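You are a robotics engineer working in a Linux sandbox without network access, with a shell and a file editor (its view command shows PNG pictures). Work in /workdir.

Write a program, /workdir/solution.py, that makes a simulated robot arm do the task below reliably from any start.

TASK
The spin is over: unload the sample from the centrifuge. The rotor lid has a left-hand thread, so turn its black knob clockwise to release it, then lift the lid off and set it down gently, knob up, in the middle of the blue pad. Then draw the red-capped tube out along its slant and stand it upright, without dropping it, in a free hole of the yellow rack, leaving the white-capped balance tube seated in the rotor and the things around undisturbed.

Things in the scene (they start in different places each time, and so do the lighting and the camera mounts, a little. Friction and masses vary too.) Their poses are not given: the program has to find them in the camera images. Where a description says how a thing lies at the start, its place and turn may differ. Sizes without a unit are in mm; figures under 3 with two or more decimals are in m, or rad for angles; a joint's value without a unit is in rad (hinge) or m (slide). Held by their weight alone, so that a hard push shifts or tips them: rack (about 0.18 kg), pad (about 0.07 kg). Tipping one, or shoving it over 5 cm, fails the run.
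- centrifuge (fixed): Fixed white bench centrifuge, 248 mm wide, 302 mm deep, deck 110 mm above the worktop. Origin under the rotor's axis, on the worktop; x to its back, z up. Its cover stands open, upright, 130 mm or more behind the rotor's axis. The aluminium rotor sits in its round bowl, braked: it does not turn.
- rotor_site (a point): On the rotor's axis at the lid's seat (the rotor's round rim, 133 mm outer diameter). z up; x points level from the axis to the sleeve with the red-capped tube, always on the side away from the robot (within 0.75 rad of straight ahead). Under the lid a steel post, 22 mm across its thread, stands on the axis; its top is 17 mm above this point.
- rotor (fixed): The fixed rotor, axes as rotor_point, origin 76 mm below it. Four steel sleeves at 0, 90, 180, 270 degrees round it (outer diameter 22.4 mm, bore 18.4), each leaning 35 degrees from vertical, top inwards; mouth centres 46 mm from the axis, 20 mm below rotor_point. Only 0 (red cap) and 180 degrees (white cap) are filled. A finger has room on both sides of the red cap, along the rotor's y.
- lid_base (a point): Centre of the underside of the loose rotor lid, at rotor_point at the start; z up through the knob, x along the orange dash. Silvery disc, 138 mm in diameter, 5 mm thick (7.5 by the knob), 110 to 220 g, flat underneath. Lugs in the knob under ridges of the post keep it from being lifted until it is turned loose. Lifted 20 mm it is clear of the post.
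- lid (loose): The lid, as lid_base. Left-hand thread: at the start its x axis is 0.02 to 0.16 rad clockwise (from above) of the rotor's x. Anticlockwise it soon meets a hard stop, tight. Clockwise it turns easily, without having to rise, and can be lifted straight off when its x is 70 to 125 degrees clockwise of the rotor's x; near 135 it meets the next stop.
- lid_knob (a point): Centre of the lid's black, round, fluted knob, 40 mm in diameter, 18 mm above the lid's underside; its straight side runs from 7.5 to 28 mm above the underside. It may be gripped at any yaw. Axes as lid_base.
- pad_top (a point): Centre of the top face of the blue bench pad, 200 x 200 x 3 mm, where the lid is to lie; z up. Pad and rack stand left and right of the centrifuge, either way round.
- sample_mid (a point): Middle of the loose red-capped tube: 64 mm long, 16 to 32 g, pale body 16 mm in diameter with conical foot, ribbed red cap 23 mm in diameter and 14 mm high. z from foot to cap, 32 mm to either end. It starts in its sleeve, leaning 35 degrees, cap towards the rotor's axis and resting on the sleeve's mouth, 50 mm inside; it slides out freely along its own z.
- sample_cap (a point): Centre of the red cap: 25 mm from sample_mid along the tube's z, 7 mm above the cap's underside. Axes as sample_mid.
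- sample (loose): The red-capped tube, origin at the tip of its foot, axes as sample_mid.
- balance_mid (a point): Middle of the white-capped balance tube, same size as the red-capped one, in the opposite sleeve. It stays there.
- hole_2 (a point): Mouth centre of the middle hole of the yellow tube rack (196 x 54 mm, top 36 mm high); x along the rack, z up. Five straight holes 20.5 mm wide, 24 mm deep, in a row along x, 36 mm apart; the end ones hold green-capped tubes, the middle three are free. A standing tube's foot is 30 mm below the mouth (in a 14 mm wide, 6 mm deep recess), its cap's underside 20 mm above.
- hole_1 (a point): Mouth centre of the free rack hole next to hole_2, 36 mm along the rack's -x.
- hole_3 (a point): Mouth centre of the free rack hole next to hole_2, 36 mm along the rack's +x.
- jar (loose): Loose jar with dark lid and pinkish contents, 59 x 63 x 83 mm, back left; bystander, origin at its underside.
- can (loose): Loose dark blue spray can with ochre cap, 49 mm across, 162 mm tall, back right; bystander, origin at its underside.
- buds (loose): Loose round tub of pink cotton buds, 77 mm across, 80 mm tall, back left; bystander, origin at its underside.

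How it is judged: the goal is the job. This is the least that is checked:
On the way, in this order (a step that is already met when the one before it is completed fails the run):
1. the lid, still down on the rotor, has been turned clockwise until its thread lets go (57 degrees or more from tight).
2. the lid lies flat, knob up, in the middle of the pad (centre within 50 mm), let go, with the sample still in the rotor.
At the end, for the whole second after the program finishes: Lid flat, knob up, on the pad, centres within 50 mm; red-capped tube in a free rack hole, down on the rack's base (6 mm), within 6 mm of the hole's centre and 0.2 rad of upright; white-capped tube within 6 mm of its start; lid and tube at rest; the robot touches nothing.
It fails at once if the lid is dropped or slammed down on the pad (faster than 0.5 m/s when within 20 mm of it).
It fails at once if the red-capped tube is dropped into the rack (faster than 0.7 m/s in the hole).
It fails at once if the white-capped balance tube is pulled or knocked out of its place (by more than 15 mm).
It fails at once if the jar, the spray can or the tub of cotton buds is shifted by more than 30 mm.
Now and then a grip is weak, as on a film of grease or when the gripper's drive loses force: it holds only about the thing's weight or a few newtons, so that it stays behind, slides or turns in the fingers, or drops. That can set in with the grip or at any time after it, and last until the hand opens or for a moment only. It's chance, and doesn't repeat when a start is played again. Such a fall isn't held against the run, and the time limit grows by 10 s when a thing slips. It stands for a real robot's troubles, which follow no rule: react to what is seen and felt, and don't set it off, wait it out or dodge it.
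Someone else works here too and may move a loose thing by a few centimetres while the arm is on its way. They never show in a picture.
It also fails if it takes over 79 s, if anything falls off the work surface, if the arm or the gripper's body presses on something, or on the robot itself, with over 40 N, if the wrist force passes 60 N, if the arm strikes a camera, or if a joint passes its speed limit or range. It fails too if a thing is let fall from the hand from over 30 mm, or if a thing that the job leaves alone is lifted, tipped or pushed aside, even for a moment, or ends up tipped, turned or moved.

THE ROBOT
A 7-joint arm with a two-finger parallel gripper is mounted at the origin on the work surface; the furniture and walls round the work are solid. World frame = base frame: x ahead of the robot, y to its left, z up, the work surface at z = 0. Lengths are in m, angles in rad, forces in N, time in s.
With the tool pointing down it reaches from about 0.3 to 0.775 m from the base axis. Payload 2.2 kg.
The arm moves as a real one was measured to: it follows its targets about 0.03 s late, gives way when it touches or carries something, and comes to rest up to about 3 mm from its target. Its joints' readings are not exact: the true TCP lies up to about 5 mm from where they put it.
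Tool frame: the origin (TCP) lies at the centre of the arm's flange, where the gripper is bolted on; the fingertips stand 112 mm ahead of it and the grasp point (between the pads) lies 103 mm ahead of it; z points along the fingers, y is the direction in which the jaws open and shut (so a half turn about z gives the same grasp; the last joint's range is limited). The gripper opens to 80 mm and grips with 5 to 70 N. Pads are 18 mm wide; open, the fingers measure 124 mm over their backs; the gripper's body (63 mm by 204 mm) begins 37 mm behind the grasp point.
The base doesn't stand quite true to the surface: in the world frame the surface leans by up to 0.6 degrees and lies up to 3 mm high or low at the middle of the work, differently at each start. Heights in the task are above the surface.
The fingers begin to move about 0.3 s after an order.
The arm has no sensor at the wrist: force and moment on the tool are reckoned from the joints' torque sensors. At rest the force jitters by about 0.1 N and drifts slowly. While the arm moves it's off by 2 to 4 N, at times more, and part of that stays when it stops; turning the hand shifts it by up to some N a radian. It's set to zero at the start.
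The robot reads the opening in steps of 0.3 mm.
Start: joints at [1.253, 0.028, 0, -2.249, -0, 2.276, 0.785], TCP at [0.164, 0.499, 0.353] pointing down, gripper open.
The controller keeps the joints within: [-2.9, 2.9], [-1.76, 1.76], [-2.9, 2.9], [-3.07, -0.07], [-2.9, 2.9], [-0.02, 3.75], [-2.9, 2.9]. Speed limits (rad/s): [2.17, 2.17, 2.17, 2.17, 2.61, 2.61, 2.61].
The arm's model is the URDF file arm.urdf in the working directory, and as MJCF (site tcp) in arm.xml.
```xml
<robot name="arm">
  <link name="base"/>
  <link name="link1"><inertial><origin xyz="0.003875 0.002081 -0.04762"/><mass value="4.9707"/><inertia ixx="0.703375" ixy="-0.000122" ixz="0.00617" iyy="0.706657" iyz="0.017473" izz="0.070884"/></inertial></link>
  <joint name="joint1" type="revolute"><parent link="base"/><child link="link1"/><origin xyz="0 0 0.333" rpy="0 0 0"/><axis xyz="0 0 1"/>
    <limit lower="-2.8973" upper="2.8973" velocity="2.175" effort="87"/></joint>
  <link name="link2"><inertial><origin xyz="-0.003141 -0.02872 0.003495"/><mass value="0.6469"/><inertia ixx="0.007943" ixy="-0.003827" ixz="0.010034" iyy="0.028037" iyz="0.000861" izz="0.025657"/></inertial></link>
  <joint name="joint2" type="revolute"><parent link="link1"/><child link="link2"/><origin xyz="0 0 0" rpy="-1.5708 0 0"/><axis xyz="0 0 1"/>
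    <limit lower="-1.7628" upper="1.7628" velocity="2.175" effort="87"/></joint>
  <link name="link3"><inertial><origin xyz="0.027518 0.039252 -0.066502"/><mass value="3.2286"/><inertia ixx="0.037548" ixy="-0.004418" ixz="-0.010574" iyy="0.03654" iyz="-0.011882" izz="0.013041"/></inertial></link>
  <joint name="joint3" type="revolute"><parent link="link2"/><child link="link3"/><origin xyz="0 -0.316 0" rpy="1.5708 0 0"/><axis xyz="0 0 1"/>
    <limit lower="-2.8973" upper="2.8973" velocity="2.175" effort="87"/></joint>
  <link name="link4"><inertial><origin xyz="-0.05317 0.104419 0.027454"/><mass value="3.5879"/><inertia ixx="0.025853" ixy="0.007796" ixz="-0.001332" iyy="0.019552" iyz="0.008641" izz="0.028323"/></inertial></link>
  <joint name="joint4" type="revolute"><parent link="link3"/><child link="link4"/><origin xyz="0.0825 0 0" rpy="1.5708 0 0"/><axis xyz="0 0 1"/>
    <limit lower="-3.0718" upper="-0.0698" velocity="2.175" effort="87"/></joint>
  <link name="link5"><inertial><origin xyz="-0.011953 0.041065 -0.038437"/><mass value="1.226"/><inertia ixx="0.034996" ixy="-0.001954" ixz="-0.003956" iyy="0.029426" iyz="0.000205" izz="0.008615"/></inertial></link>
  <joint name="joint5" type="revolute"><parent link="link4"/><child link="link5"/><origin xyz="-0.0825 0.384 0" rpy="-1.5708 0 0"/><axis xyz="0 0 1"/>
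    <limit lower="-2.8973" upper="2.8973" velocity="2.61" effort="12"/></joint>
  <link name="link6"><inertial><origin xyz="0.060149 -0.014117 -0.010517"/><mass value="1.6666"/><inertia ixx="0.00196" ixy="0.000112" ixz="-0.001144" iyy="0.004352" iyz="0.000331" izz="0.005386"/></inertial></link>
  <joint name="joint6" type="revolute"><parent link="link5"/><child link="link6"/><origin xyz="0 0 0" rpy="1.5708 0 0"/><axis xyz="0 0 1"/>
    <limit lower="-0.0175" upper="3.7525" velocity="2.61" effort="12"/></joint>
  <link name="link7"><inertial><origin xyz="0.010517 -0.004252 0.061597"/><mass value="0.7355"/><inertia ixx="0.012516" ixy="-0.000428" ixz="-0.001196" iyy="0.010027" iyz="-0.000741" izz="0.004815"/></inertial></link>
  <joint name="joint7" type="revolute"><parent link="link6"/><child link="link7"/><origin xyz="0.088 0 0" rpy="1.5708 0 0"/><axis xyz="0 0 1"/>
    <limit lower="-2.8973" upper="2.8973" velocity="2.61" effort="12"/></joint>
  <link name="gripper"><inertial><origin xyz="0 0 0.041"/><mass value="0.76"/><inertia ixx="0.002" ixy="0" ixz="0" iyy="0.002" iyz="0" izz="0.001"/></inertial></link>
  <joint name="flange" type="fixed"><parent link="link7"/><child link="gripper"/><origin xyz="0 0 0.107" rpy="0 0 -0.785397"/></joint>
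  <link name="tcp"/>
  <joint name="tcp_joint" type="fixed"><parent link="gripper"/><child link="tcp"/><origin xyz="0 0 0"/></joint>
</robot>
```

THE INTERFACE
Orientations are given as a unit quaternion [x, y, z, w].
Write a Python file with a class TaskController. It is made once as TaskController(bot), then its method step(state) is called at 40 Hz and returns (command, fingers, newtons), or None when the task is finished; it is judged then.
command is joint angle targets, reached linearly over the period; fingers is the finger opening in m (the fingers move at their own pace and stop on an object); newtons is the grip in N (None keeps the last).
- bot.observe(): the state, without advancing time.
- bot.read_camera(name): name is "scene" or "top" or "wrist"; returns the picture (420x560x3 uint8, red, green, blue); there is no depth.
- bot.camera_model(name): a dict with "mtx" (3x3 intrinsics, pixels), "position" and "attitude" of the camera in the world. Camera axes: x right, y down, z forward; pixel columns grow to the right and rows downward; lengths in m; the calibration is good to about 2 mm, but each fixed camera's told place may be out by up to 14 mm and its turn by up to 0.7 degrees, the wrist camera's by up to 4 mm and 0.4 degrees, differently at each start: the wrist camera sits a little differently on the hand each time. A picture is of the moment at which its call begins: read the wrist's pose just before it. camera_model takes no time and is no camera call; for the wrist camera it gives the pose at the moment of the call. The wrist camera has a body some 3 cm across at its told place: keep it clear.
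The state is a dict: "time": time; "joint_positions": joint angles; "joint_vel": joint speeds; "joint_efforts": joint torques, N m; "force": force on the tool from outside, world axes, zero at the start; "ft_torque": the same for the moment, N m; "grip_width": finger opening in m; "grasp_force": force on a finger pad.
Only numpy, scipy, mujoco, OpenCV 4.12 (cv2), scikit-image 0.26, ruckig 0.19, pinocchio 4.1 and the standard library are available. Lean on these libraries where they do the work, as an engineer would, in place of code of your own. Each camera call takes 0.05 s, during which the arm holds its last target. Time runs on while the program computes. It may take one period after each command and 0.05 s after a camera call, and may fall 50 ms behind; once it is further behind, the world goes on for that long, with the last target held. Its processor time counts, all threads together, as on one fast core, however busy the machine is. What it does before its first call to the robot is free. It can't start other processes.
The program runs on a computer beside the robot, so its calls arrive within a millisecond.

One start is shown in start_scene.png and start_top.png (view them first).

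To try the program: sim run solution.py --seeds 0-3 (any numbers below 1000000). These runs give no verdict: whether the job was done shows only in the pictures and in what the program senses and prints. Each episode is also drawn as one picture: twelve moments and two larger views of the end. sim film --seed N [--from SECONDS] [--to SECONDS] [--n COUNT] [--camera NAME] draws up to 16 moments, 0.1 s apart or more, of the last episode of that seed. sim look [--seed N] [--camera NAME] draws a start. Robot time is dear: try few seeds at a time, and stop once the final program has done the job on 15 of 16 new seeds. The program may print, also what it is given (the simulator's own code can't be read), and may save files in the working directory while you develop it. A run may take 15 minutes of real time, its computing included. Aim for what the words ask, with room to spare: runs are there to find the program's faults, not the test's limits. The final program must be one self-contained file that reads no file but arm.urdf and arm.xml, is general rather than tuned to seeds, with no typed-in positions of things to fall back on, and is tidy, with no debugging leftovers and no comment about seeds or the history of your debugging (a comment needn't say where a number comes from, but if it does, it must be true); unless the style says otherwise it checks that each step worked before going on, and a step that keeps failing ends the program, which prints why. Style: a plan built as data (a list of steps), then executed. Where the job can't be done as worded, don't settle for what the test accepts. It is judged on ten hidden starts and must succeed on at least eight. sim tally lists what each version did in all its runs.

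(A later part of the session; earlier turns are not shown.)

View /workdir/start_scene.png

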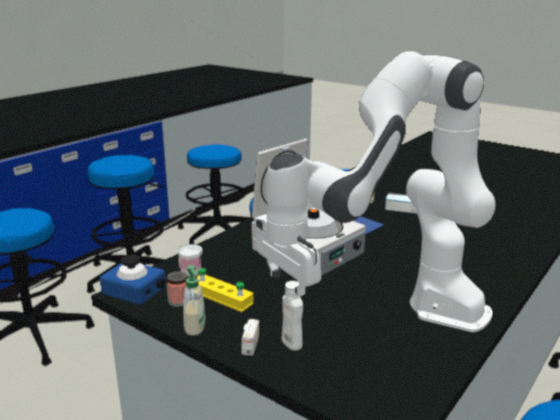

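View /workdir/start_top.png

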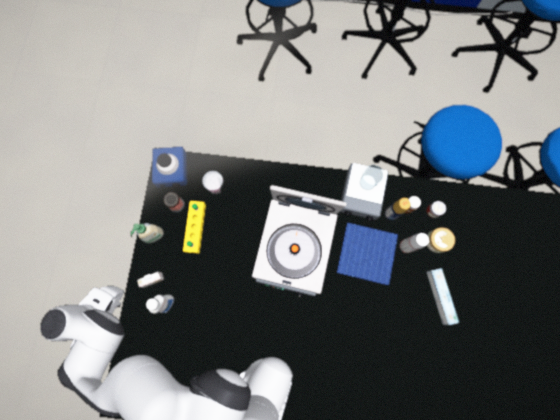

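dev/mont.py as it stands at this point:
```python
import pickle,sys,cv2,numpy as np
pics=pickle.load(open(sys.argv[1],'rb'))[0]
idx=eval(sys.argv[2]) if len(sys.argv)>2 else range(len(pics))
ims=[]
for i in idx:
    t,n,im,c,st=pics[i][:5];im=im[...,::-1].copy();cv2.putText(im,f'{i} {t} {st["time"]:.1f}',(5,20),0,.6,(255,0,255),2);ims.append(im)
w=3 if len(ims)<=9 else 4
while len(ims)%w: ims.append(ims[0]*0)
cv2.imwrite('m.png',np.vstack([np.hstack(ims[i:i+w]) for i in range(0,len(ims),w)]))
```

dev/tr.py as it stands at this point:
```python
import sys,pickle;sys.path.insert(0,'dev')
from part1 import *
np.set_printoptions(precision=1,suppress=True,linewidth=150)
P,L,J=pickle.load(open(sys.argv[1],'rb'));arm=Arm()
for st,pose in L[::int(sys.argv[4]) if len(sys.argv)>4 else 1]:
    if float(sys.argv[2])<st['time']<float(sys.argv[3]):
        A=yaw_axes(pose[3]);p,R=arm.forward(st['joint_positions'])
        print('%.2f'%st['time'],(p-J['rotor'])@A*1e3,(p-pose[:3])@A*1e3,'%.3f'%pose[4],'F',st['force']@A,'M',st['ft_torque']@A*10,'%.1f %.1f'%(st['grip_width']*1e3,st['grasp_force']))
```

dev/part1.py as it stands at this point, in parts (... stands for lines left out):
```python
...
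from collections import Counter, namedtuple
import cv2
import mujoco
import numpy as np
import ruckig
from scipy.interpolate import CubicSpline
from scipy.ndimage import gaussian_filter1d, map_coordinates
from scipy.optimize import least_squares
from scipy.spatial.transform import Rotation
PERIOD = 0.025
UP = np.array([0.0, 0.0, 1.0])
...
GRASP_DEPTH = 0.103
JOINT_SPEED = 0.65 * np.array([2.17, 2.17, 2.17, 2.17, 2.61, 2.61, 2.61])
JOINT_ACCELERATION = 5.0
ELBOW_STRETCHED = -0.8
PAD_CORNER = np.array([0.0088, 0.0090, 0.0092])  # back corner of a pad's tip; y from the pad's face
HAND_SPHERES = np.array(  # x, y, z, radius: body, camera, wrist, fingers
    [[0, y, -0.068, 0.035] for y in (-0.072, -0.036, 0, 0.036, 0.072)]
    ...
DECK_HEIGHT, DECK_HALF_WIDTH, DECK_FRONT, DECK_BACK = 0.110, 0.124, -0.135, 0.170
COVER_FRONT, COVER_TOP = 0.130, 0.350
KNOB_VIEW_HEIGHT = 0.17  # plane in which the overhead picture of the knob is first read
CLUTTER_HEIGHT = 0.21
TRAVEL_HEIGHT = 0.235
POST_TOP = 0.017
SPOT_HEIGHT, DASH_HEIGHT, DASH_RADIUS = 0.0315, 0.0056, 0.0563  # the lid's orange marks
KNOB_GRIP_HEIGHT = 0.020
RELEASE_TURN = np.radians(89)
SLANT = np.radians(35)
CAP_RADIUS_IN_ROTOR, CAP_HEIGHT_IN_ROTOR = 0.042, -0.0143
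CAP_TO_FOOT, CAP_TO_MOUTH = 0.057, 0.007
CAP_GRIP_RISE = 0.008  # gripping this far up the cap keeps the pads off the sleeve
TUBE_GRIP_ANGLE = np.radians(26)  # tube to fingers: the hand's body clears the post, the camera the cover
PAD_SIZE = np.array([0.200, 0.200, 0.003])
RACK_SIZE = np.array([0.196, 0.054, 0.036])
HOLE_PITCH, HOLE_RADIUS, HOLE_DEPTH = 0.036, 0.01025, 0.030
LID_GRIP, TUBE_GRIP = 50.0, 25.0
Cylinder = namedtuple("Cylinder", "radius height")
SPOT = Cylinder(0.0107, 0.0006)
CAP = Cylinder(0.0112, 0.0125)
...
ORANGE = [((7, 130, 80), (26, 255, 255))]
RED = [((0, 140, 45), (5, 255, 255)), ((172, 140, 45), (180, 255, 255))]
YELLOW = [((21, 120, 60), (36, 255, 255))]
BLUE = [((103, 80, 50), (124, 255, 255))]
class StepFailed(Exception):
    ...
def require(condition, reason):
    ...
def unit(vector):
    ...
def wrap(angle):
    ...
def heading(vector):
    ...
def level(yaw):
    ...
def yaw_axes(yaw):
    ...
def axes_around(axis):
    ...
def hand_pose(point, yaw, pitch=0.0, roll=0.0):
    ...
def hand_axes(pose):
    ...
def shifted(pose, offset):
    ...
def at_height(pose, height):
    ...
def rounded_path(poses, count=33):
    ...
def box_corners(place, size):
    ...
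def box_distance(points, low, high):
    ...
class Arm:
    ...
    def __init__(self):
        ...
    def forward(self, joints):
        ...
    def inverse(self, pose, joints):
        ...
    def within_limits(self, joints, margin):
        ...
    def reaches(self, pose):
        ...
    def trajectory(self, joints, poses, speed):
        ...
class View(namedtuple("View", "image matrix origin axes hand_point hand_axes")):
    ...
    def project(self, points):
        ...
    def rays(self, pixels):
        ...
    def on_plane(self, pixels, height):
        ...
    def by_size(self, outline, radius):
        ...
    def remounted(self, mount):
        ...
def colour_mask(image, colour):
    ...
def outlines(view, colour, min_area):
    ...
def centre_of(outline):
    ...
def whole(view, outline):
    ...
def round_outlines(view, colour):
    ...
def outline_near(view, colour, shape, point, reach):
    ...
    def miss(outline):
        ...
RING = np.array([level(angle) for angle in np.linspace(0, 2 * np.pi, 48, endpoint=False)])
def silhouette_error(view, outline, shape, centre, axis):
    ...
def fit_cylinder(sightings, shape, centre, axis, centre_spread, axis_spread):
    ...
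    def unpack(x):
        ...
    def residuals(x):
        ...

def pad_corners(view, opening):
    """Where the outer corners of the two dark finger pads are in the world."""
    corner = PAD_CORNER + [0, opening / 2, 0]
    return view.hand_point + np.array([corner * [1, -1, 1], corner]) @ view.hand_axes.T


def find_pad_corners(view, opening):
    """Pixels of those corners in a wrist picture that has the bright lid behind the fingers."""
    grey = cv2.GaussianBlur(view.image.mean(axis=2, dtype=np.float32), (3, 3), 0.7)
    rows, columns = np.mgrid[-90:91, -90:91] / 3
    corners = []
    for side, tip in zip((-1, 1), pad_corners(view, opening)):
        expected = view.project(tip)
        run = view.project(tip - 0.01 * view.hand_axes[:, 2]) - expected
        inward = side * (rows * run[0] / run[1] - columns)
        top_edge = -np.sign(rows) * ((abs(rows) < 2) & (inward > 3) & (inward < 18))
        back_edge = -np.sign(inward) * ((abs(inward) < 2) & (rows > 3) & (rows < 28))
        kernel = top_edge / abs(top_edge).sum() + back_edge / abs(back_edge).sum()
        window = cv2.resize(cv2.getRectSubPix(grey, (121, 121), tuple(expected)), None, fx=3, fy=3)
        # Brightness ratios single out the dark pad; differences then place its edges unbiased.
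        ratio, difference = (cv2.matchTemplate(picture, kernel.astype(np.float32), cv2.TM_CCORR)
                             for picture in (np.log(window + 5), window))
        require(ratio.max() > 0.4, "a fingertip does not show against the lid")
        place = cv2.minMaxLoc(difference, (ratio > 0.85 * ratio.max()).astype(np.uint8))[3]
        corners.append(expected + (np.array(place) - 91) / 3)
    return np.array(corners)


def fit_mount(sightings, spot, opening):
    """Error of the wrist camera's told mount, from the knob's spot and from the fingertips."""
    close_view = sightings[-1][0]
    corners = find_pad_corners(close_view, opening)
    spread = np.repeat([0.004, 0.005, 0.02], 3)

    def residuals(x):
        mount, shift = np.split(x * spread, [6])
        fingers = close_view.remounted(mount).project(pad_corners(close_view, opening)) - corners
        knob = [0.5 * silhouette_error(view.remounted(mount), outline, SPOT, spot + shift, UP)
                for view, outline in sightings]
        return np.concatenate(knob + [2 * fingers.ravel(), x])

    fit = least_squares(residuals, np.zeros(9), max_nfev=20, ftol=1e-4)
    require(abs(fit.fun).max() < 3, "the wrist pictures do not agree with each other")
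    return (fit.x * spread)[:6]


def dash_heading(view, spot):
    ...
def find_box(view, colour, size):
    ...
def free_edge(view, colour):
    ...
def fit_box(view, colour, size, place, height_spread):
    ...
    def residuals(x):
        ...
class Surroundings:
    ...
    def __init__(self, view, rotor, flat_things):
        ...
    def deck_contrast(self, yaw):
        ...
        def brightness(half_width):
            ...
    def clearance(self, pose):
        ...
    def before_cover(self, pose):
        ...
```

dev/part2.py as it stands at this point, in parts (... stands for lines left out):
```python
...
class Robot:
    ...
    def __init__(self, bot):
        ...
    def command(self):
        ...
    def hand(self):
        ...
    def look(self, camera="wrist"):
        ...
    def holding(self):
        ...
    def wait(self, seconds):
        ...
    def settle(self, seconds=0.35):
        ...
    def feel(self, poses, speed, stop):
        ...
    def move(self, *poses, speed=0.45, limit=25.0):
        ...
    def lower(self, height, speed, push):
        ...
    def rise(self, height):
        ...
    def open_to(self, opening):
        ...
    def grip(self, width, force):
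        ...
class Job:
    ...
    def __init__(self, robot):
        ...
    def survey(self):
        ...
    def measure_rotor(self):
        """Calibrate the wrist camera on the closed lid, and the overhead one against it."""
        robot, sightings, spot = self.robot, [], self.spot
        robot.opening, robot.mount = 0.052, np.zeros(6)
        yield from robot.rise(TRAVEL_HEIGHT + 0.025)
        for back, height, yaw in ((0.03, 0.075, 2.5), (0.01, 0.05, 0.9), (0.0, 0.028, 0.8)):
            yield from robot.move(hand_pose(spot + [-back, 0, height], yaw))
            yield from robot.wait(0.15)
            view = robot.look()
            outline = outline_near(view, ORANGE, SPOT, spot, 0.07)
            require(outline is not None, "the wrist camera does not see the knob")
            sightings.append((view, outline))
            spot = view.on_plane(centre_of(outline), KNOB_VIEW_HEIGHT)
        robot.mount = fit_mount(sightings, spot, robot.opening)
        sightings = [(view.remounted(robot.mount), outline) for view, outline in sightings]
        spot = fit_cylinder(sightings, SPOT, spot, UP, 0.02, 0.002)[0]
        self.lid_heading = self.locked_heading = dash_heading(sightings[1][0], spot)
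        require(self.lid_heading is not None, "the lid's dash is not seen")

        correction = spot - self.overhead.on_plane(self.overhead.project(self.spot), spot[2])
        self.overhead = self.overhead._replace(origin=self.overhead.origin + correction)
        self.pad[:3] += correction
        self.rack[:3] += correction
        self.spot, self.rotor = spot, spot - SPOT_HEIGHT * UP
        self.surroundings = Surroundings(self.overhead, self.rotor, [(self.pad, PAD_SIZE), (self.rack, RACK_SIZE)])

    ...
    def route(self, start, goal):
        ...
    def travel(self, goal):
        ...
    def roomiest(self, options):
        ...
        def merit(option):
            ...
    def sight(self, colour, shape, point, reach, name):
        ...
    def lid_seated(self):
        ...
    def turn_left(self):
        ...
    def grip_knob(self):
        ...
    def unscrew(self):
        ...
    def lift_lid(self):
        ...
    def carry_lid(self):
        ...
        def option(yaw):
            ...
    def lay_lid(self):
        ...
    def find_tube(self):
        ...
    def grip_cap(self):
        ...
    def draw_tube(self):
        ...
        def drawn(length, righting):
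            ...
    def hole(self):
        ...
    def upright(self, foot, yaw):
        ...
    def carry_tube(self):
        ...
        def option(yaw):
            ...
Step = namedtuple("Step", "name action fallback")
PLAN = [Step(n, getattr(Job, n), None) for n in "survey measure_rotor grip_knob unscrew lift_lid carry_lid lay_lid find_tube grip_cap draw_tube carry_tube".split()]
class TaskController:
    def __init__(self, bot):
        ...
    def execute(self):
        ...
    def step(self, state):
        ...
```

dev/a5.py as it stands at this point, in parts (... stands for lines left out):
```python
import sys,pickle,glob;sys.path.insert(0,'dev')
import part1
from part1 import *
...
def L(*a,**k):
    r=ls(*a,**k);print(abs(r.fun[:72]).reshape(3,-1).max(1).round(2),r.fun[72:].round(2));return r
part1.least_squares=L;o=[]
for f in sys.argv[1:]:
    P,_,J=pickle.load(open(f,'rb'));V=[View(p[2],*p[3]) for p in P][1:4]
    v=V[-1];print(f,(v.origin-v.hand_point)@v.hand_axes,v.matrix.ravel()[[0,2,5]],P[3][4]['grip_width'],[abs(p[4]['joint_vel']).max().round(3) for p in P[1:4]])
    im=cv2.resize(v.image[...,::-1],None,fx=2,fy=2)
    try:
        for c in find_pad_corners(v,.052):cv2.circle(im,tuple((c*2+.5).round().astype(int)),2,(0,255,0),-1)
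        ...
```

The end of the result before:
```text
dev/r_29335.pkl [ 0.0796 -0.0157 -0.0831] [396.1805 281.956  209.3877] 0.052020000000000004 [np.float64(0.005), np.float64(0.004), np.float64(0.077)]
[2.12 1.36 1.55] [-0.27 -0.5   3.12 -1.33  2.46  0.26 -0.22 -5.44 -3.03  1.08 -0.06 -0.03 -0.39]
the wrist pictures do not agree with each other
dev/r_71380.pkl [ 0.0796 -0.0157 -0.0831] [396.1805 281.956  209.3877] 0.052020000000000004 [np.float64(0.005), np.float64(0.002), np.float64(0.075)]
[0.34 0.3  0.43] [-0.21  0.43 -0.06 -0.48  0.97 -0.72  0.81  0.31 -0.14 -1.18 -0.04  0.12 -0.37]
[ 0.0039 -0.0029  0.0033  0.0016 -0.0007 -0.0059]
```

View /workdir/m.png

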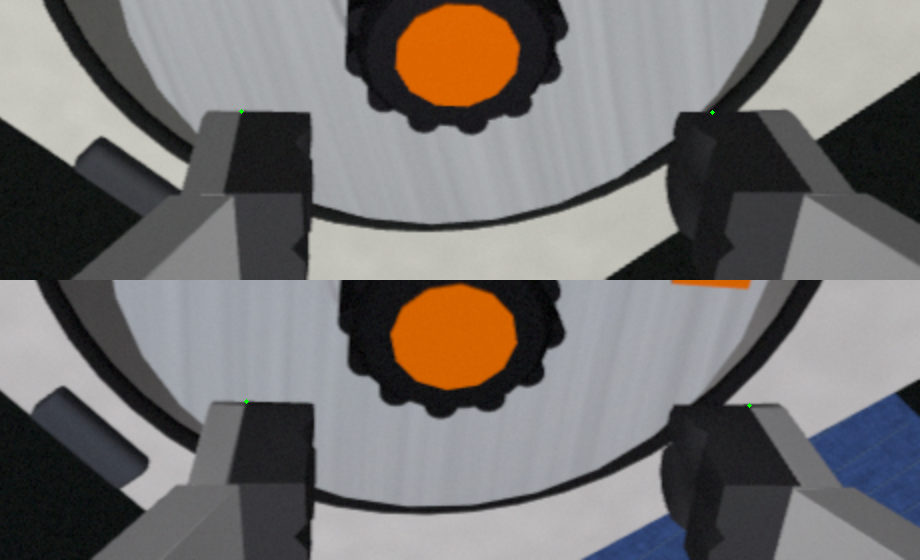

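```bash
cd /workdir; python3 - <<'E'
s=open('dev/part1.py').read()
a=s.index('def find_pad_corners');b=s.index('def fit_mount')
s=s[:a]+'''def find_pad_corners(views, opening):
    """Pixels of those corners, from wrist pictures of which one at least has them against the lid."""
    brightest = np.max([view.image.mean(axis=2, dtype=np.float32) for view in views], axis=0)
    grey, view = cv2.GaussianBlur(brightest, (3, 3), 0.7), views[-1]
    rows, columns = np.mgrid[-90:91, -90:91].astype(np.float32) / 3
    corners = []
    for side, tip in zip((-1, 1), pad_corners(view, opening)):
        expected = view.project(tip)
        run = view.project(tip - 0.01 * view.hand_axes[:, 2]) - expected
        inward = side * (rows * float(run[0] / run[1]) - columns)
        edges = (-np.sign(rows) * ((abs(rows) < 2) & (inward > 3) & (inward < 18)),
                 -np.sign(inward) * ((abs(inward) < 2) & (rows > 3) & (rows < 28)))
        window = cv2.resize(cv2.getRectSubPix(grey, (121, 121), tuple(expected)), None, fx=3, fy=3)
        # Brightness ratios single out the dark pad; differences then place its edges unbiased.
        ratios, differences = ([cv2.matchTemplate(picture, edge / abs(edge).sum(), cv2.TM_CCORR) for edge in edges]
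                               for picture in (np.log(window + 5), window))
        ratio = np.minimum(*ratios)
        require(ratio.max() > 0.15, "a fingertip does not show against the lid")
        place = cv2.minMaxLoc(sum(differences), (ratio > 0.8 * ratio.max()).astype(np.uint8))[3]
        corners.append(expected + (np.array(place) - 91) / 3)
    return np.array(corners)


'''+s[b:]
s=s.replace("find_pad_corners(close_view, opening)","find_pad_corners([view for view, _ in sightings], opening)")
open('dev/part1.py','w').write(s)
s=open('dev/part2.py').read()
s=s.replace('''        for back, height, yaw in ((0.03, 0.075, 2.5), (0.01, 0.05, 0.9), (0.0, 0.028, 0.8)):
            yield from robot.move(hand_pose(spot + [-back, 0, height], yaw))
            yield from robot.wait(0.15)''','''        for offset, yaw in (((-0.03, 0, 0.075), 2.5), ((-0.01, 0, 0.05), 0.9), ((0, 0.018, 0.026), 1.1)):
            yield from robot.move(hand_pose(spot + offset, yaw))
            yield from robot.wait(0.25)''')
open('dev/part2.py','w').write(s)
E
sed -i 's/find_pad_corners(v,/find_pad_corners(V,/' dev/a5.py; python3 dev/a5.py dev/r_*.pkl
cat dev/part1.py dev/part2.py dev/hook.py > dev/t.py; sim run dev/t.py --seeds 3; f=$(ls -t dev/r_*.pkl|head -1); python3 dev/mont.py $f 'range(9,len(pics))'; python3 dev/tr.py $f 21 35 4
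```

View /workdir/m.png

```text
dev/r_29335.pkl [ 0.0796 -0.0157 -0.0831] [396.1805 281.956  209.3877] 0.052020000000000004 [np.float64(0.005), np.float64(0.004), np.float64(0.077)]
[0.38 0.34 0.38] [-0.23  0.03 -0.29  0.05  0.11 -0.72  1.2   0.7   0.59 -0.2  -0.17 -0.05 -0.52]
[ 0.0004 -0.0029  0.0048  0.0035  0.0029 -0.001 ]
dev/r_71380.pkl [ 0.0796 -0.0157 -0.0831] [396.1805 281.956  209.3877] 0.052020000000000004 [np.float64(0.005), np.float64(0.002), np.float64(0.075)]
[0.36 0.35 0.48] [-0.25  0.24  0.03 -0.35  1.06 -0.72  0.75  0.16 -0.07 -0.8  -0.04  0.12 -0.36]
[ 0.0043 -0.0029  0.003   0.0008 -0.0003 -0.004 ]
seed 3: ran (36.05 s)
  peaks (forces smoothed over 0.04 s; joint_speed as a share of its limit): {'wrist_N': 5.68, 'joint_speed': 0.65}; upsets: ['pad was moved 25 mm at 1.3 s']
  printed:
    survey 0.025
    measure_rotor 5.25
    grip_knob 7.9
    unscrew 9.4
    lift_lid 10.85
    carry_lid 12.275
    lay_lid 16.5
    cap [ 0.0425  0.     -0.0154] -0.3604378086402855 -0.5482591181467245 0.5005091159374242
    cap [ 0.0425  0.     -0.0144] -0.37415086066786857 -0.5482591181467245 0.5515677037528295
    find_tube 19.5
    grip_cap 21.8
    draw_tube 24.575
    1.8000000000000038 [ 0.5169 -0.3884  0.036  -0.0652]
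    [ 0.5197 -0.3911  0.0311 -0.0729]
    [ 0.5197 -0.3914  0.0318 -0.075 ]
    [ 0.5193 -0.392   0.0309 -0.075 ]
    True [ 0.      0.     -0.0045  0.      0.      0.    ]
    carry_tube 34.7
    dev/r_29335.pkl mount [ 0.0004 -0.0029  0.0047  0.0042  0.0025 -0.0011] rotor [0.4422 0.064  0.128 ]
seed 3 drawn, picture: /workdir/pics/film_5_3.png
1 run
21.05 [37.6  0.2 -7.8] [-0.3  0.2 -0. ] 0.157 F [ 0.3 -1.6 -0.7] M [-0.6  2.3 -0.7] 31.9 0.0
21.15 [37.9  0.  -7.8] [-0.1  0.   0. ] 0.157 F [-0.  -1.9 -0.8] M [-0.7  2.4 -1. ] 31.9 0.0
21.30 [37.9 -0.  -7.7] [-0.  -0.   0.1] 0.157 F [-0.  -2.1 -0.4] M [-0.8  2.3 -1. ] 31.9 0.0
21.40 [37.9 -0.  -7.7] [-0.  -0.   0.1] 0.157 F [ 0.2 -2.2 -0.5] M [-0.9  2.5 -1. ] 31.9 0.0
21.50 [37.9 -0.  -7.7] [-0.  -0.   0.1] 0.157 F [ 0.1 -2.  -0.6] M [-0.8  2.1 -0.9] 31.9 0.0
21.60 [37.9 -0.  -7.7] [-0.  -0.   0.1] 0.157 F [ 0.  -2.  -0.6] M [-0.8  2.2 -1. ] 25.8 0.0
21.70 [37.9 -0.  -7.7] [-0.  -0.   0.1] 0.157 F [-0.1 -2.2 -0.2] M [-1.1  2.7 -1.1] 20.7 25.0
21.80 [37.9 -0.  -7.7] [-0.  -0.   0.1] 0.157 F [-0.1 -2.2 -0.2] M [-1.1  2.5 -1. ] 20.7 25.0
22.00 [37.9 -0.  -7.7] [ 0.2 -0.  -0.3] 0.157 F [-0.  -2.2 -0.1] M [-1.1  2.5 -1. ] 20.7 25.0
22.10 [37.9 -0.  -7.7] [ 1.4 -0.  -1.9] 0.157 F [-0.1 -2.1 -0.7] M [-0.8  2.4 -1.1] 20.7 25.0
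22.20 [37.8 -0.1 -6.5] [ 3.3 -0.1 -3.7] 0.156 F [ 0.6 -1.8 -0.8] M [-0.5  1.6 -0.9] 20.7 25.0
22.30 [35.9 -0.4 -2.8] [ 3.8 -0.4 -3.7] 0.151 F [ 1.5 -0.5 -0.9] M [0.3 1.3 0. ] 20.7 25.0
22.40 [32.6 -0.4  1.7] [ 2.2 -0.4 -2.5] 0.139 F [-0.8 -1.4 -2.1] M [-0.   3.6 -0.8] 20.7 25.0
22.50 [30.2 -0.6  4.8] [ 1.  -0.6 -2.2] 0.120 F [ 1.2 -2.2 -1.7] M [-0.   1.2 -0.9] 20.7 25.0
22.60 [29.6 -0.7  7.2] [ 1.3 -0.7 -2.6] 0.100 F [ 1.1 -1.9 -1.8] M [ 0.4  1.  -0.8] 20.7 25.0
22.70 [29.1 -0.7  9.7] [ 1.6 -0.7 -2.8] 0.080 F [ 0.4 -0.5 -1.5] M [ 0.8  0.9 -0.3] 20.7 25.0
22.80 [28.3 -0.7 12.6] [ 1.3 -0.7 -2.6] 0.059 F [ 0.1 -0.4 -2.5] M [ 1.   1.6 -0.2] 20.7 25.0
22.90 [27.6 -0.7 15.3] [ 1.1 -0.7 -2.5] 0.038 F [ 0.8 -0.9 -1.9] M [ 1.   0.6 -0.2] 20.7 25.0
23.00 [27.2 -0.8 17.8] [ 1.1 -0.8 -2.8] 0.017 F [ 1.5 -1.4 -2.3] M [ 0.4  0.1 -0.6] 20.7 25.0
23.10 [26.7 -0.6 20.5] [ 1.2 -0.6 -3.1] -0.002 F [ 0.5 -1.5 -2.4] M [-0.4  0.2 -0.5] 20.7 25.0
23.20 [26.1 -0.3 23.8] [ 1.7 -0.3 -3.5] -0.015 F [ 1.  -0.2 -1.9] M [ 0.4 -0.3 -0.1] 20.7 25.0
23.30 [25.1 -0.4 27.9] [ 2.1 -0.4 -3.7] -0.023 F [ 1.9 -0.8 -2.6] M [ 0.2 -0.6 -0.2] 20.7 25.0
23.40 [23.7 -0.8 32.6] [ 2.3 -0.8 -3.6] -0.030 F [ 0.6 -2.6 -3.3] M [-1.1  0.1 -1. ] 20.7 25.0
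23.50 [21.9 -1.1 37.2] [ 2.1 -1.1 -3.2] -0.036 F [ 1.  -1.7 -2.6] M [-0.4 -0.3 -0.6] 20.7 25.0
23.60 [20.4 -1.  41.4] [ 1.7 -1.  -2. ] -0.041 F [ 1.  -1.7 -2.2] M [-0.6 -0.6 -0.6] 20.7 25.0
23.70 [19.6 -0.9 43.8] [ 1.3 -0.9 -1. ] -0.043 F [-0.2 -0.8 -1.4] M [ 0.  -0.2 -0.4] 20.7 25.0
23.80 [19.3 -1.  44.3] [ 1.1 -1.  -0.7] -0.043 F [-0.2 -1.2 -1.5] M [-0.2 -0.3 -0.5] 20.7 25.0
23.95 [19.3 -1.  44.3] [ 1.1 -1.  -1.7] -0.043 F [-0.4 -1.1 -1.1] M [-0.2 -0.3 -0.5] 20.7 25.0
24.05 [19.5 -0.9 45.6] [ 1.3 -0.9 -7.3] -0.043 F [ 1.4 -1.7 -2.4] M [-0.5 -1.4 -0.5] 20.7 25.0
24.15 [20.1 -0.4 54.4] [  1.9  -0.4 -12.9] -0.043 F [-0.1 -2.8 -4.1] M [-1.2 -0.2 -1.2] 20.7 25.0
24.25 [20.3 -0.  73.2] [  2.1  -0.  -11.6] -0.043 F [ 0.2 -0.6 -2.3] M [ 0.2 -0.6 -0.2] 20.7 25.0
24.35 [19.5 -0.1 93.7] [ 1.4 -0.1 -5.3] -0.043 F [ 0.9 -1.3 -0.3] M [-0.5 -1.1 -0.4] 20.7 25.0
24.45 [ 18.7  -0.4 106.2] [ 0.5 -0.4  0.3] -0.043 F [ 1.6 -2.4 -1. ] M [-0.9 -1.  -0.8] 20.7 25.0
24.55 [ 18.6  -0.4 108.3] [ 0.4 -0.4  1.3] -0.043 F [ 1.1 -1.8 -1.8] M [-0.7 -1.  -0.3] 20.7 25.0
24.70 [ 18.3  -0.6 106.8] [ 0.4  0.1 -0.2] -0.043 F [ 0.6 -1.5 -2. ] M [-0.4 -0.8 -0.5] 20.7 25.0
24.80 [ 18.   -1.4 106.5] [ 2.7  4.  -0.4] -0.043 F [ 1.2 -0.7 -2.7] M [ 0.6 -0.8 -0.7] 20.7 25.0
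24.90 [ 15.2  -7.6 105.8] [ 4.8  8.1 -1.2] -0.042 F [ 1.1  0.2 -1.4] M [ 1.  -1.6 -0.5] 20.7 25.0
25.00 [  8.5 -21.1 106.1] [ 3.7 10.7 -0.9] -0.040 F [ 0.2  0.1 -1.2] M [ 0.9 -0.8 -0.7] 20.7 25.0
25.10 [  0.1 -40.  107.2] [-0.1 12.6  0.2] -0.038 F [-2.1 -0.4 -1. ] M [ 0.4  1.1 -0.8] 20.7 25.0
25.20 [ -7.1 -62.8 107.5] [-1.1 12.1  0.5] -0.036 F [-1.7 -0.4 -1.1] M [ 0.2  0.9 -0.6] 20.7 25.0
25.30 [-16.5 -85.9 107.2] [ 0.1 11.1  0.2] -0.034 F [ 0.1 -2.8 -1.9] M [-1.5 -0.6 -1. ] 20.7 25.0
25.40 [ -31.4 -106.1  107.2] [ 1.2 11.3  0.2] -0.031 F [-0.4 -1.6 -0.9] M [-0.8 -0.3 -0.8] 20.7 25.0
25.50 [ -50.9 -123.6  107.3] [ 2.6 11.6  0.3] -0.029 F [-0.3 -0.1 -2. ] M [ 0.2  0.1 -0.2] 20.7 25.0
25.60 [ -75.2 -138.1  107.3] [ 3.9 11.1  0.3] -0.027 F [-0.4 -1.4 -2.8] M [-0.7  0.5 -0.6] 20.7 25.0
25.70 [-103.5 -148.4  107.2] [ 5.1 10.4  0.2] -0.024 F [-0.1 -1.4 -0.9] M [-0.7 -0.2 -0.6] 20.7 25.0
25.80 [-135.1 -153.3  107.2] [6.4 9.8 0.2] -0.022 F [-0.1 -1.5 -1. ] M [-0.8 -0.2 -0.7] 20.7 25.0
25.90 [-169.1 -152.6  107.3] [7.5 9.1 0.3] -0.020 F [-1.7 -0.5 -1.4] M [-0.2  1.1 -0.5] 20.7 25.0
26.00 [-204.9 -145.8  107.2] [8.4 8.1 0.2] -0.017 F [-0.1  0.3 -1.7] M [ 0.3  0.2 -0. ] 20.7 25.0
26.10 [-241.2 -132.4  107.2] [9.1 7.1 0.2] -0.015 F [ 1.  -0.1 -1.2] M [-0.1 -0.5 -0.1] 20.7 25.0
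26.20 [-277.  -112.4  107.1] [9.7 5.8 0.1] -0.012 F [-0.1  0.5 -2.6] M [ 0.5  0.7 -0. ] 20.7 25.0
26.30 [-310.9  -85.7  106.8] [10.3  4.5 -0.2] -0.010 F [-0.4  1.  -1.8] M [0.6 0.6 0.2] 20.7 25.0
26.40 [-342.   -52.1  106.7] [10.7  3.5 -0.3] -0.008 F [-0.1  0.2 -1.9] M [ 0.3  0.7 -0.1] 20.7 25.0
26.50 [-369.1  -13.4  106.8] [10.6  2.7 -0.2] -0.005 F [ 0.3  0.2 -1.8] M [0.3 0.4 0.1] 20.7 25.0
26.60 [-391.2   26.6  106.9] [ 9.6  3.8 -0.1] -0.003 F [-0.6  0.6 -1.2] M [ 0.5  1.2 -0.1] 20.7 25.0
26.70 [-408.1   58.3  106.8] [ 7.1  8.3 -0.2] -0.002 F [-1.9  3.1 -1.2] M [2.4 2.1 0.7] 20.7 25.0
26.80 [-421.2   69.4  106.8] [ 4.2 14.2 -0.1] -0.001 F [-2.1  2.7 -1.3] M [2.5 2.3 0.4] 20.7 25.0
26.90 [-430.2   57.6  106.6] [ 1.7 12.8 -0.4] -0.000 F [-1.4  0.9 -1.9] M [ 0.7  2.4 -0.1] 20.7 25.0
27.00 [-434.6   39.6  105.7] [ 1.3  4.9 -1.3] -0.000 F [-0.3 -0.6 -2.1] M [-1.   1.4  0.5] 20.7 25.0
27.10 [-437.1   29.5  105.5] [ 0.3 -0.8 -1.5] -0.000 F [-0.3 -1.  -2. ] M [-1.4  1.2  0.3] 20.7 25.0
27.20 [-439.    29.   106.3] [-1.4 -0.9 -0.7] 0.000 F [-1.1  0.5 -2. ] M [0.2 1.8 0. ] 20.7 25.0
27.30 [-439.7   30.   106.5] [-2.1 -0.  -0.5] 0.000 F [-1.   1.8 -2.5] M [1.3 1.9 0.5] 20.7 25.0
27.45 [-439.6   29.9  106.4] [-2.  -0.  -0.4] -0.001 F [-0.7  1.7 -2.4] M [1.1 1.8 0.6] 20.7 25.0
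27.55 [-439.5   30.   106.2] [-1.4  0.1  1.6] -0.011 F [-0.4  1.7 -2.5] M [1.3 1.4 0.4] 20.7 25.0
27.65 [-440.8   29.8  104.1] [-1.3  0.   5. ] -0.038 F [-1.7  0.8 -1.3] M [0.7 1.7 0.3] 20.7 25.0
27.75 [-442.5   29.9   97.7] [-0.8  0.3  7.4] -0.081 F [-0.2  1.7 -0.9] M [1.3 0.1 0.6] 20.7 25.0
27.85 [-444.4   29.3   87. ] [ 0.1 -0.   8. ] -0.135 F [-0.2  0.2 -0.6] M [ 0.3 -1.   0.1] 20.7 25.0
27.95 [-446.8   28.7   74.1] [ 0.6 -0.4  6.7] -0.191 F [-1.   1.7 -1.8] M [ 1.2 -0.9  0.5] 20.7 25.0
28.05 [-449.4   28.4   61.8] [ 0.9 -0.4  6.1] -0.248 F [ 0.1  1.9 -1.2] M [ 1.5 -2.9  0.4] 20.7 25.0
28.15 [-451.8   27.9   50.7] [ 1.3 -0.7  6.6] -0.304 F [ 0.7  0.1 -1.5] M [ 0.1 -3.8 -0. ] 20.7 25.0
28.25 [-454.3   27.6   39.3] [ 1.7 -0.7  6.7] -0.359 F [-0.7 -0.1 -2.5] M [ 0.2 -3.6 -0.1] 20.7 25.0
28.35 [-456.9   27.8   27.5] [ 1.4 -0.3  4.5] -0.406 F [-0.4  0.8 -1.9] M [ 0.7 -5.   0.1] 20.7 25.0
28.45 [-459.    28.3   17.8] [1.  0.2 1.2] -0.437 F [ 0.6  0.5 -3.4] M [ 0.5 -6.3 -0. ] 20.7 25.0
28.55 [-460.2   28.6   13.1] [ 0.5  0.7 -0.6] -0.451 F [-0.4  0.3 -2.6] M [ 0.4 -6.  -0. ] 20.7 25.0
28.65 [-460.9   28.4   12.7] [-0.2  0.5 -0.5] -0.453 F [ 0.  -0.1 -2. ] M [-0.1 -6.3  0.1] 20.7 25.0
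28.75 [-461.3   28.    13.3] [-0.6  0.1  0.1] -0.453 F [ 0.1 -0.1 -2. ] M [ 0.  -6.4  0.3] 20.7 25.0
28.85 [-461.4   28.    13.3] [-0.6  0.1  0.1] -0.453 F [ 0.2  0.1 -2.1] M [ 0.2 -6.5  0. ] 20.7 25.0
28.95 [-461.3   27.9   13.3] [-0.5 -0.   0.1] -0.453 F [ 0.1  0.1 -2.1] M [ 0.2 -6.7  0.1] 20.7 25.0
29.10 [-461.    27.8   13.2] [-0.2 -0.1  0.1] -0.453 F [ 0.2  0.2 -1.9] M [ 0.2 -6.4  0.1] 20.7 25.0
29.20 [-460.9   27.8   13. ] [-0.1 -0.1  2.6] -0.453 F [-0.1  0.3 -1.6] M [ 0.3 -6.2  0.1] 20.7 25.0
29.30 [-460.1   28.5    9.1] [0.7 0.6 7.2] -0.453 F [-0.3  1.7 -0.1] M [ 1.4 -5.8  0.2] 20.7 25.0
29.40 [-458.7   28.7   -1.7] [2.1 0.7 8. ] -0.453 F [ 0.1 -0.2  0. ] M [-0.1 -6.2  0. ] 20.7 25.0
29.50 [-458.7   28.5  -16. ] [2.1 0.6 3.4] -0.453 F [-0.1 -0.3 -2.4] M [-0.2 -6.5 -0.1] 20.7 25.0
29.60 [-459.9   28.6  -25.2] [ 0.8  0.7 -1.8] -0.453 F [ 0.   0.2 -3. ] M [ 0.3 -7.  -0.1] 20.7 25.0
29.70 [-460.8   28.2  -25.7] [-0.   0.2 -1.9] -0.453 F [ 0.  -0.2 -1.3] M [-0.1 -6.6  0.1] 20.7 25.0
29.80 [-461.2   27.5  -24. ] [-0.5 -0.5 -0.2] -0.453 F [ 0.3  0.8 -0.8] M [ 0.5 -6.5  0.3] 20.7 25.0
29.90 [-461.2   27.7  -24.1] [-0.4 -0.3 -0.2] -0.453 F [-0.1  0.4 -1. ] M [ 0.3 -6.3  0.4] 20.7 25.0
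30.00 [-460.9   27.9  -24.3] [-0.2 -0.1 -0.5] -0.453 F [-0.2  0.1 -1.1] M [ 0.2 -6.4 -0.1] 20.7 25.0
30.15 [-461.    27.8  -24.2] [-0.2 -0.1 -0.3] -0.453 F [-0.4  0.5 -0.8] M [ 0.3 -5.9  0. ] 20.7 25.0
30.25 [-460.9   27.8  -24.2] [-0.2 -0.1  0.4] -0.453 F [-0.5  0.4 -0.8] M [ 0.4 -6.   0.1] 20.7 25.0
30.35 [-460.6   28.1  -24.6] [0.1 0.2 1.8] -0.453 F [-0.8  0.  -1.6] M [ 0.1 -5.8 -0.1] 20.7 25.0
30.45 [-460.1   28.5  -26. ] [0.7 0.6 2.7] -0.453 F [-0.9  0.3 -1.6] M [ 0.2 -5.6  0.1] 20.7 25.0
30.55 [-459.3   29.   -29.1] [1.5 1.1 2.1] -0.453 F [-0.8  1.2 -2.3] M [ 1.  -6.1 -0.1] 20.7 25.0
30.65 [-459.1   28.6  -31.8] [1.7 0.7 1.8] -0.453 F [ 0.2  0.8 -1.8] M [ 0.4 -6.5  0.2] 20.7 25.0
30.75 [-459.3   28.5  -34. ] [1.5 0.6 2.1] -0.453 F [ 0.3  0.8 -1.1] M [ 0.5 -6.8  0.2] 20.7 25.0
30.85 [-459.3   28.7  -36.4] [1.5 0.7 2.2] -0.453 F [-0.2  1.3 -0.7] M [ 0.9 -6.4  0.2] 20.7 25.0
30.95 [-459.3   28.7  -39. ] [1.5 0.8 2.1] -0.453 F [ 0.1  0.4 -0.6] M [ 0.2 -6.6  0.2] 20.7 25.0
31.05 [-459.3   28.6  -41.5] [1.5 0.7 2.1] -0.453 F [-0.5  0.2 -1.8] M [ 0.3 -6.  -0. ] 20.7 25.0
31.15 [-459.3   28.6  -43.9] [1.5 0.7 2.1] -0.453 F [-0.8 -0.3 -1.9] M [-0.2 -5.7 -0.1] 20.7 25.0
31.25 [-459.3   28.6  -46.3] [1.4 0.7 2.2] -0.453 F [-0.6  0.9 -1.9] M [ 0.5 -5.8  0.1] 20.7 25.0
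31.35 [-459.3   28.6  -48.8] [1.4 0.7 2.1] -0.453 F [-0.4  1.3 -2. ] M [ 0.9 -6.3  0.1] 20.7 25.0
31.45 [-459.3   28.6  -51.3] [1.4 0.7 2.1] -0.453 F [-0.1  0.1 -1.3] M [ 0.1 -6.4  0.2] 20.7 25.0
31.55 [-459.3   28.6  -53.7] [1.4 0.7 2.2] -0.453 F [ 0.4  0.4 -2.1] M [ 0.5 -6.7  0.2] 20.7 25.0
31.65 [-459.4   28.6  -56.2] [1.4 0.7 2.2] -0.453 F [-1.1  1.2 -1.9] M [ 0.8 -5.3  0.1] 20.7 25.0
31.75 [-459.4   28.6  -58.6] [1.4 0.6 2.2] -0.453 F [-1.   0.5 -1.3] M [ 0.5 -5.7  0.1] 20.7 25.0
31.85 [-459.4   28.6  -61.1] [1.4 0.7 2.2] -0.453 F [-1.  1. -1.] M [ 0.7 -5.7  0. ] 20.7 25.0
31.95 [-460.    28.4  -62.3] [0.8 0.4 3.4] -0.453 F [0.3 0.4 0.7] M [ 2.  -4.8 -0.7] 20.7 25.0
32.10 [-460.4   28.4  -62.5] [0.3 0.4 3.8] -0.453 F [1.6 0.7 3.5] M [ 2.7 -4.1 -0.8] 20.7 25.0
32.20 [-460.5   28.4  -62.5] [0.3 0.4 3.8] -0.453 F [1.6 0.6 3.3] M [ 2.5 -4.3 -1. ] 20.7 25.0
32.30 [-460.5   28.4  -62.5] [0.3 0.5 3.7] -0.453 F [1.6 0.7 3.4] M [ 2.6 -4.2 -0.9] 20.7 25.0
32.40 [-460.3   28.5  -62.9] [0.4 0.5 3.4] -0.453 F [ 0.5  0.1 -1.2] M [-0.  -6.1  0.1] 22.7 0.0
32.50 [-459.4   28.8  -65.8] [1.4 0.9 0.5] -0.453 F [-0.4  1.2 -2.5] M [ 1.1 -6.   0.1] 31.4 0.0
32.60 [-459.6   28.4  -66.1] [1.2 0.4 0.2] -0.453 F [-1.2  1.1 -1.4] M [ 0.8 -5.3  0.1] 38.8 0.0
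32.75 [-460.1   28.   -65.5] [ 0.7  0.  -1.3] -0.453 F [-0.3  1.4 -1. ] M [ 1.  -6.   0.1] 40.0 0.0
32.85 [-460.8   27.4  -63.1] [-0.  -0.5 -7.8] -0.453 F [-0.4  0.1 -3.7] M [ 0.2 -6.6  0.1] 40.0 0.0
32.95 [-462.6   26.8  -51.4] [ -1.9  -1.1 -12.3] -0.453 F [-0.3  0.3 -2.9] M [ 0.3 -6.7  0.3] 40.0 0.0
33.05 [-463.6   27.2  -30.5] [-2.8 -0.7 -9.9] -0.453 F [-0.3  0.  -1.7] M [ 0.1 -6.1  0.1] 40.0 0.0
33.15 [-462.3   27.1   -9.6] [-1.5 -0.8 -3.5] -0.453 F [-0.4 -0.3 -1.4] M [-0.2 -5.4  0.1] 40.0 0.0
33.25 [-460.7   27.3    2.3] [ 0.1 -0.7  1.4] -0.453 F [ 0.2 -0.1 -0.2] M [-0.  -5.7  0.2] 40.0 0.0
33.35 [-460.3   27.7    4.1] [ 0.4 -0.2  2.1] -0.453 F [-1.1  0.7 -1.4] M [ 0.5 -5.3  0.2] 40.0 0.0
33.50 [-459.8   28.3    2.3] [ 1.   0.3 -0. ] -0.451 F [-0.8  1.3 -2.6] M [ 1.  -5.7 -0. ] 40.0 0.0
33.60 [-459.8   28.2    2.4] [ 0.9  0.3 -2.1] -0.437 F [-0.2  0.8 -2.7] M [ 0.6 -6.   0.3] 40.0 0.0
33.70 [-460.4   28.2    4.5] [ 0.4  0.3 -4.8] -0.406 F [ 0.8  0.3 -3.2] M [ 0.2 -6.4  0.2] 40.0 0.0
33.80 [-461.2   29.2   10.5] [-0.4  1.3 -6. ] -0.359 F [-0.3 -0.1 -1.7] M [ 0.1 -5.1 -0. ] 40.0 0.0
33.90 [-460.8   29.2   19.6] [ 0.   1.3 -5.5] -0.304 F [-0.4  1.3 -1.8] M [ 1.  -4.1  0.2] 40.0 0.0
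34.00 [-459.9   28.7   29.2] [ 0.9  0.8 -4.6] -0.248 F [ 0.4  1.1 -1.2] M [ 0.7 -4.   0.3] 40.0 0.0
34.10 [-459.8   28.8   37.7] [ 1.   0.9 -4.6] -0.192 F [-0.4 -0.2 -1.8] M [-0.1 -2.1 -0.1] 40.0 0.0
34.20 [-459.4   28.6   45.8] [ 1.4  0.7 -5.2] -0.136 F [-0.9  1.  -1.8] M [ 0.7 -1.1  0.1] 40.0 0.0
34.30 [-459.1   28.3   54.4] [ 1.8  0.4 -5. ] -0.081 F [-0.4 -0.4 -2.3] M [-0.2 -0.4 -0.1] 40.0 0.0
34.40 [-459.1   28.8   63.5] [ 1.7  0.9 -2.6] -0.038 F [-0.4  1.1 -0.8] M [ 0.7 -0.1  0.4] 40.0 0.0
34.50 [-459.3   29.2   70.6] [1.5 1.3 0.4] -0.011 F [-0.7  0.3 -2. ] M [0.4 1.5 0.1] 40.0 0.0
34.60 [-459.5   28.9   73.1] [1.3 0.9 1.2] -0.001 F [-0.4  0.7 -2.4] M [0.6 1.5 0.3] 40.0 0.0
34.70 [-459.7   28.4   72.5] [1.1 0.5 0.6] -0.000 F [-0.8  0.  -1.8] M [0.1 1.8 0. ] 40.0 0.0
```

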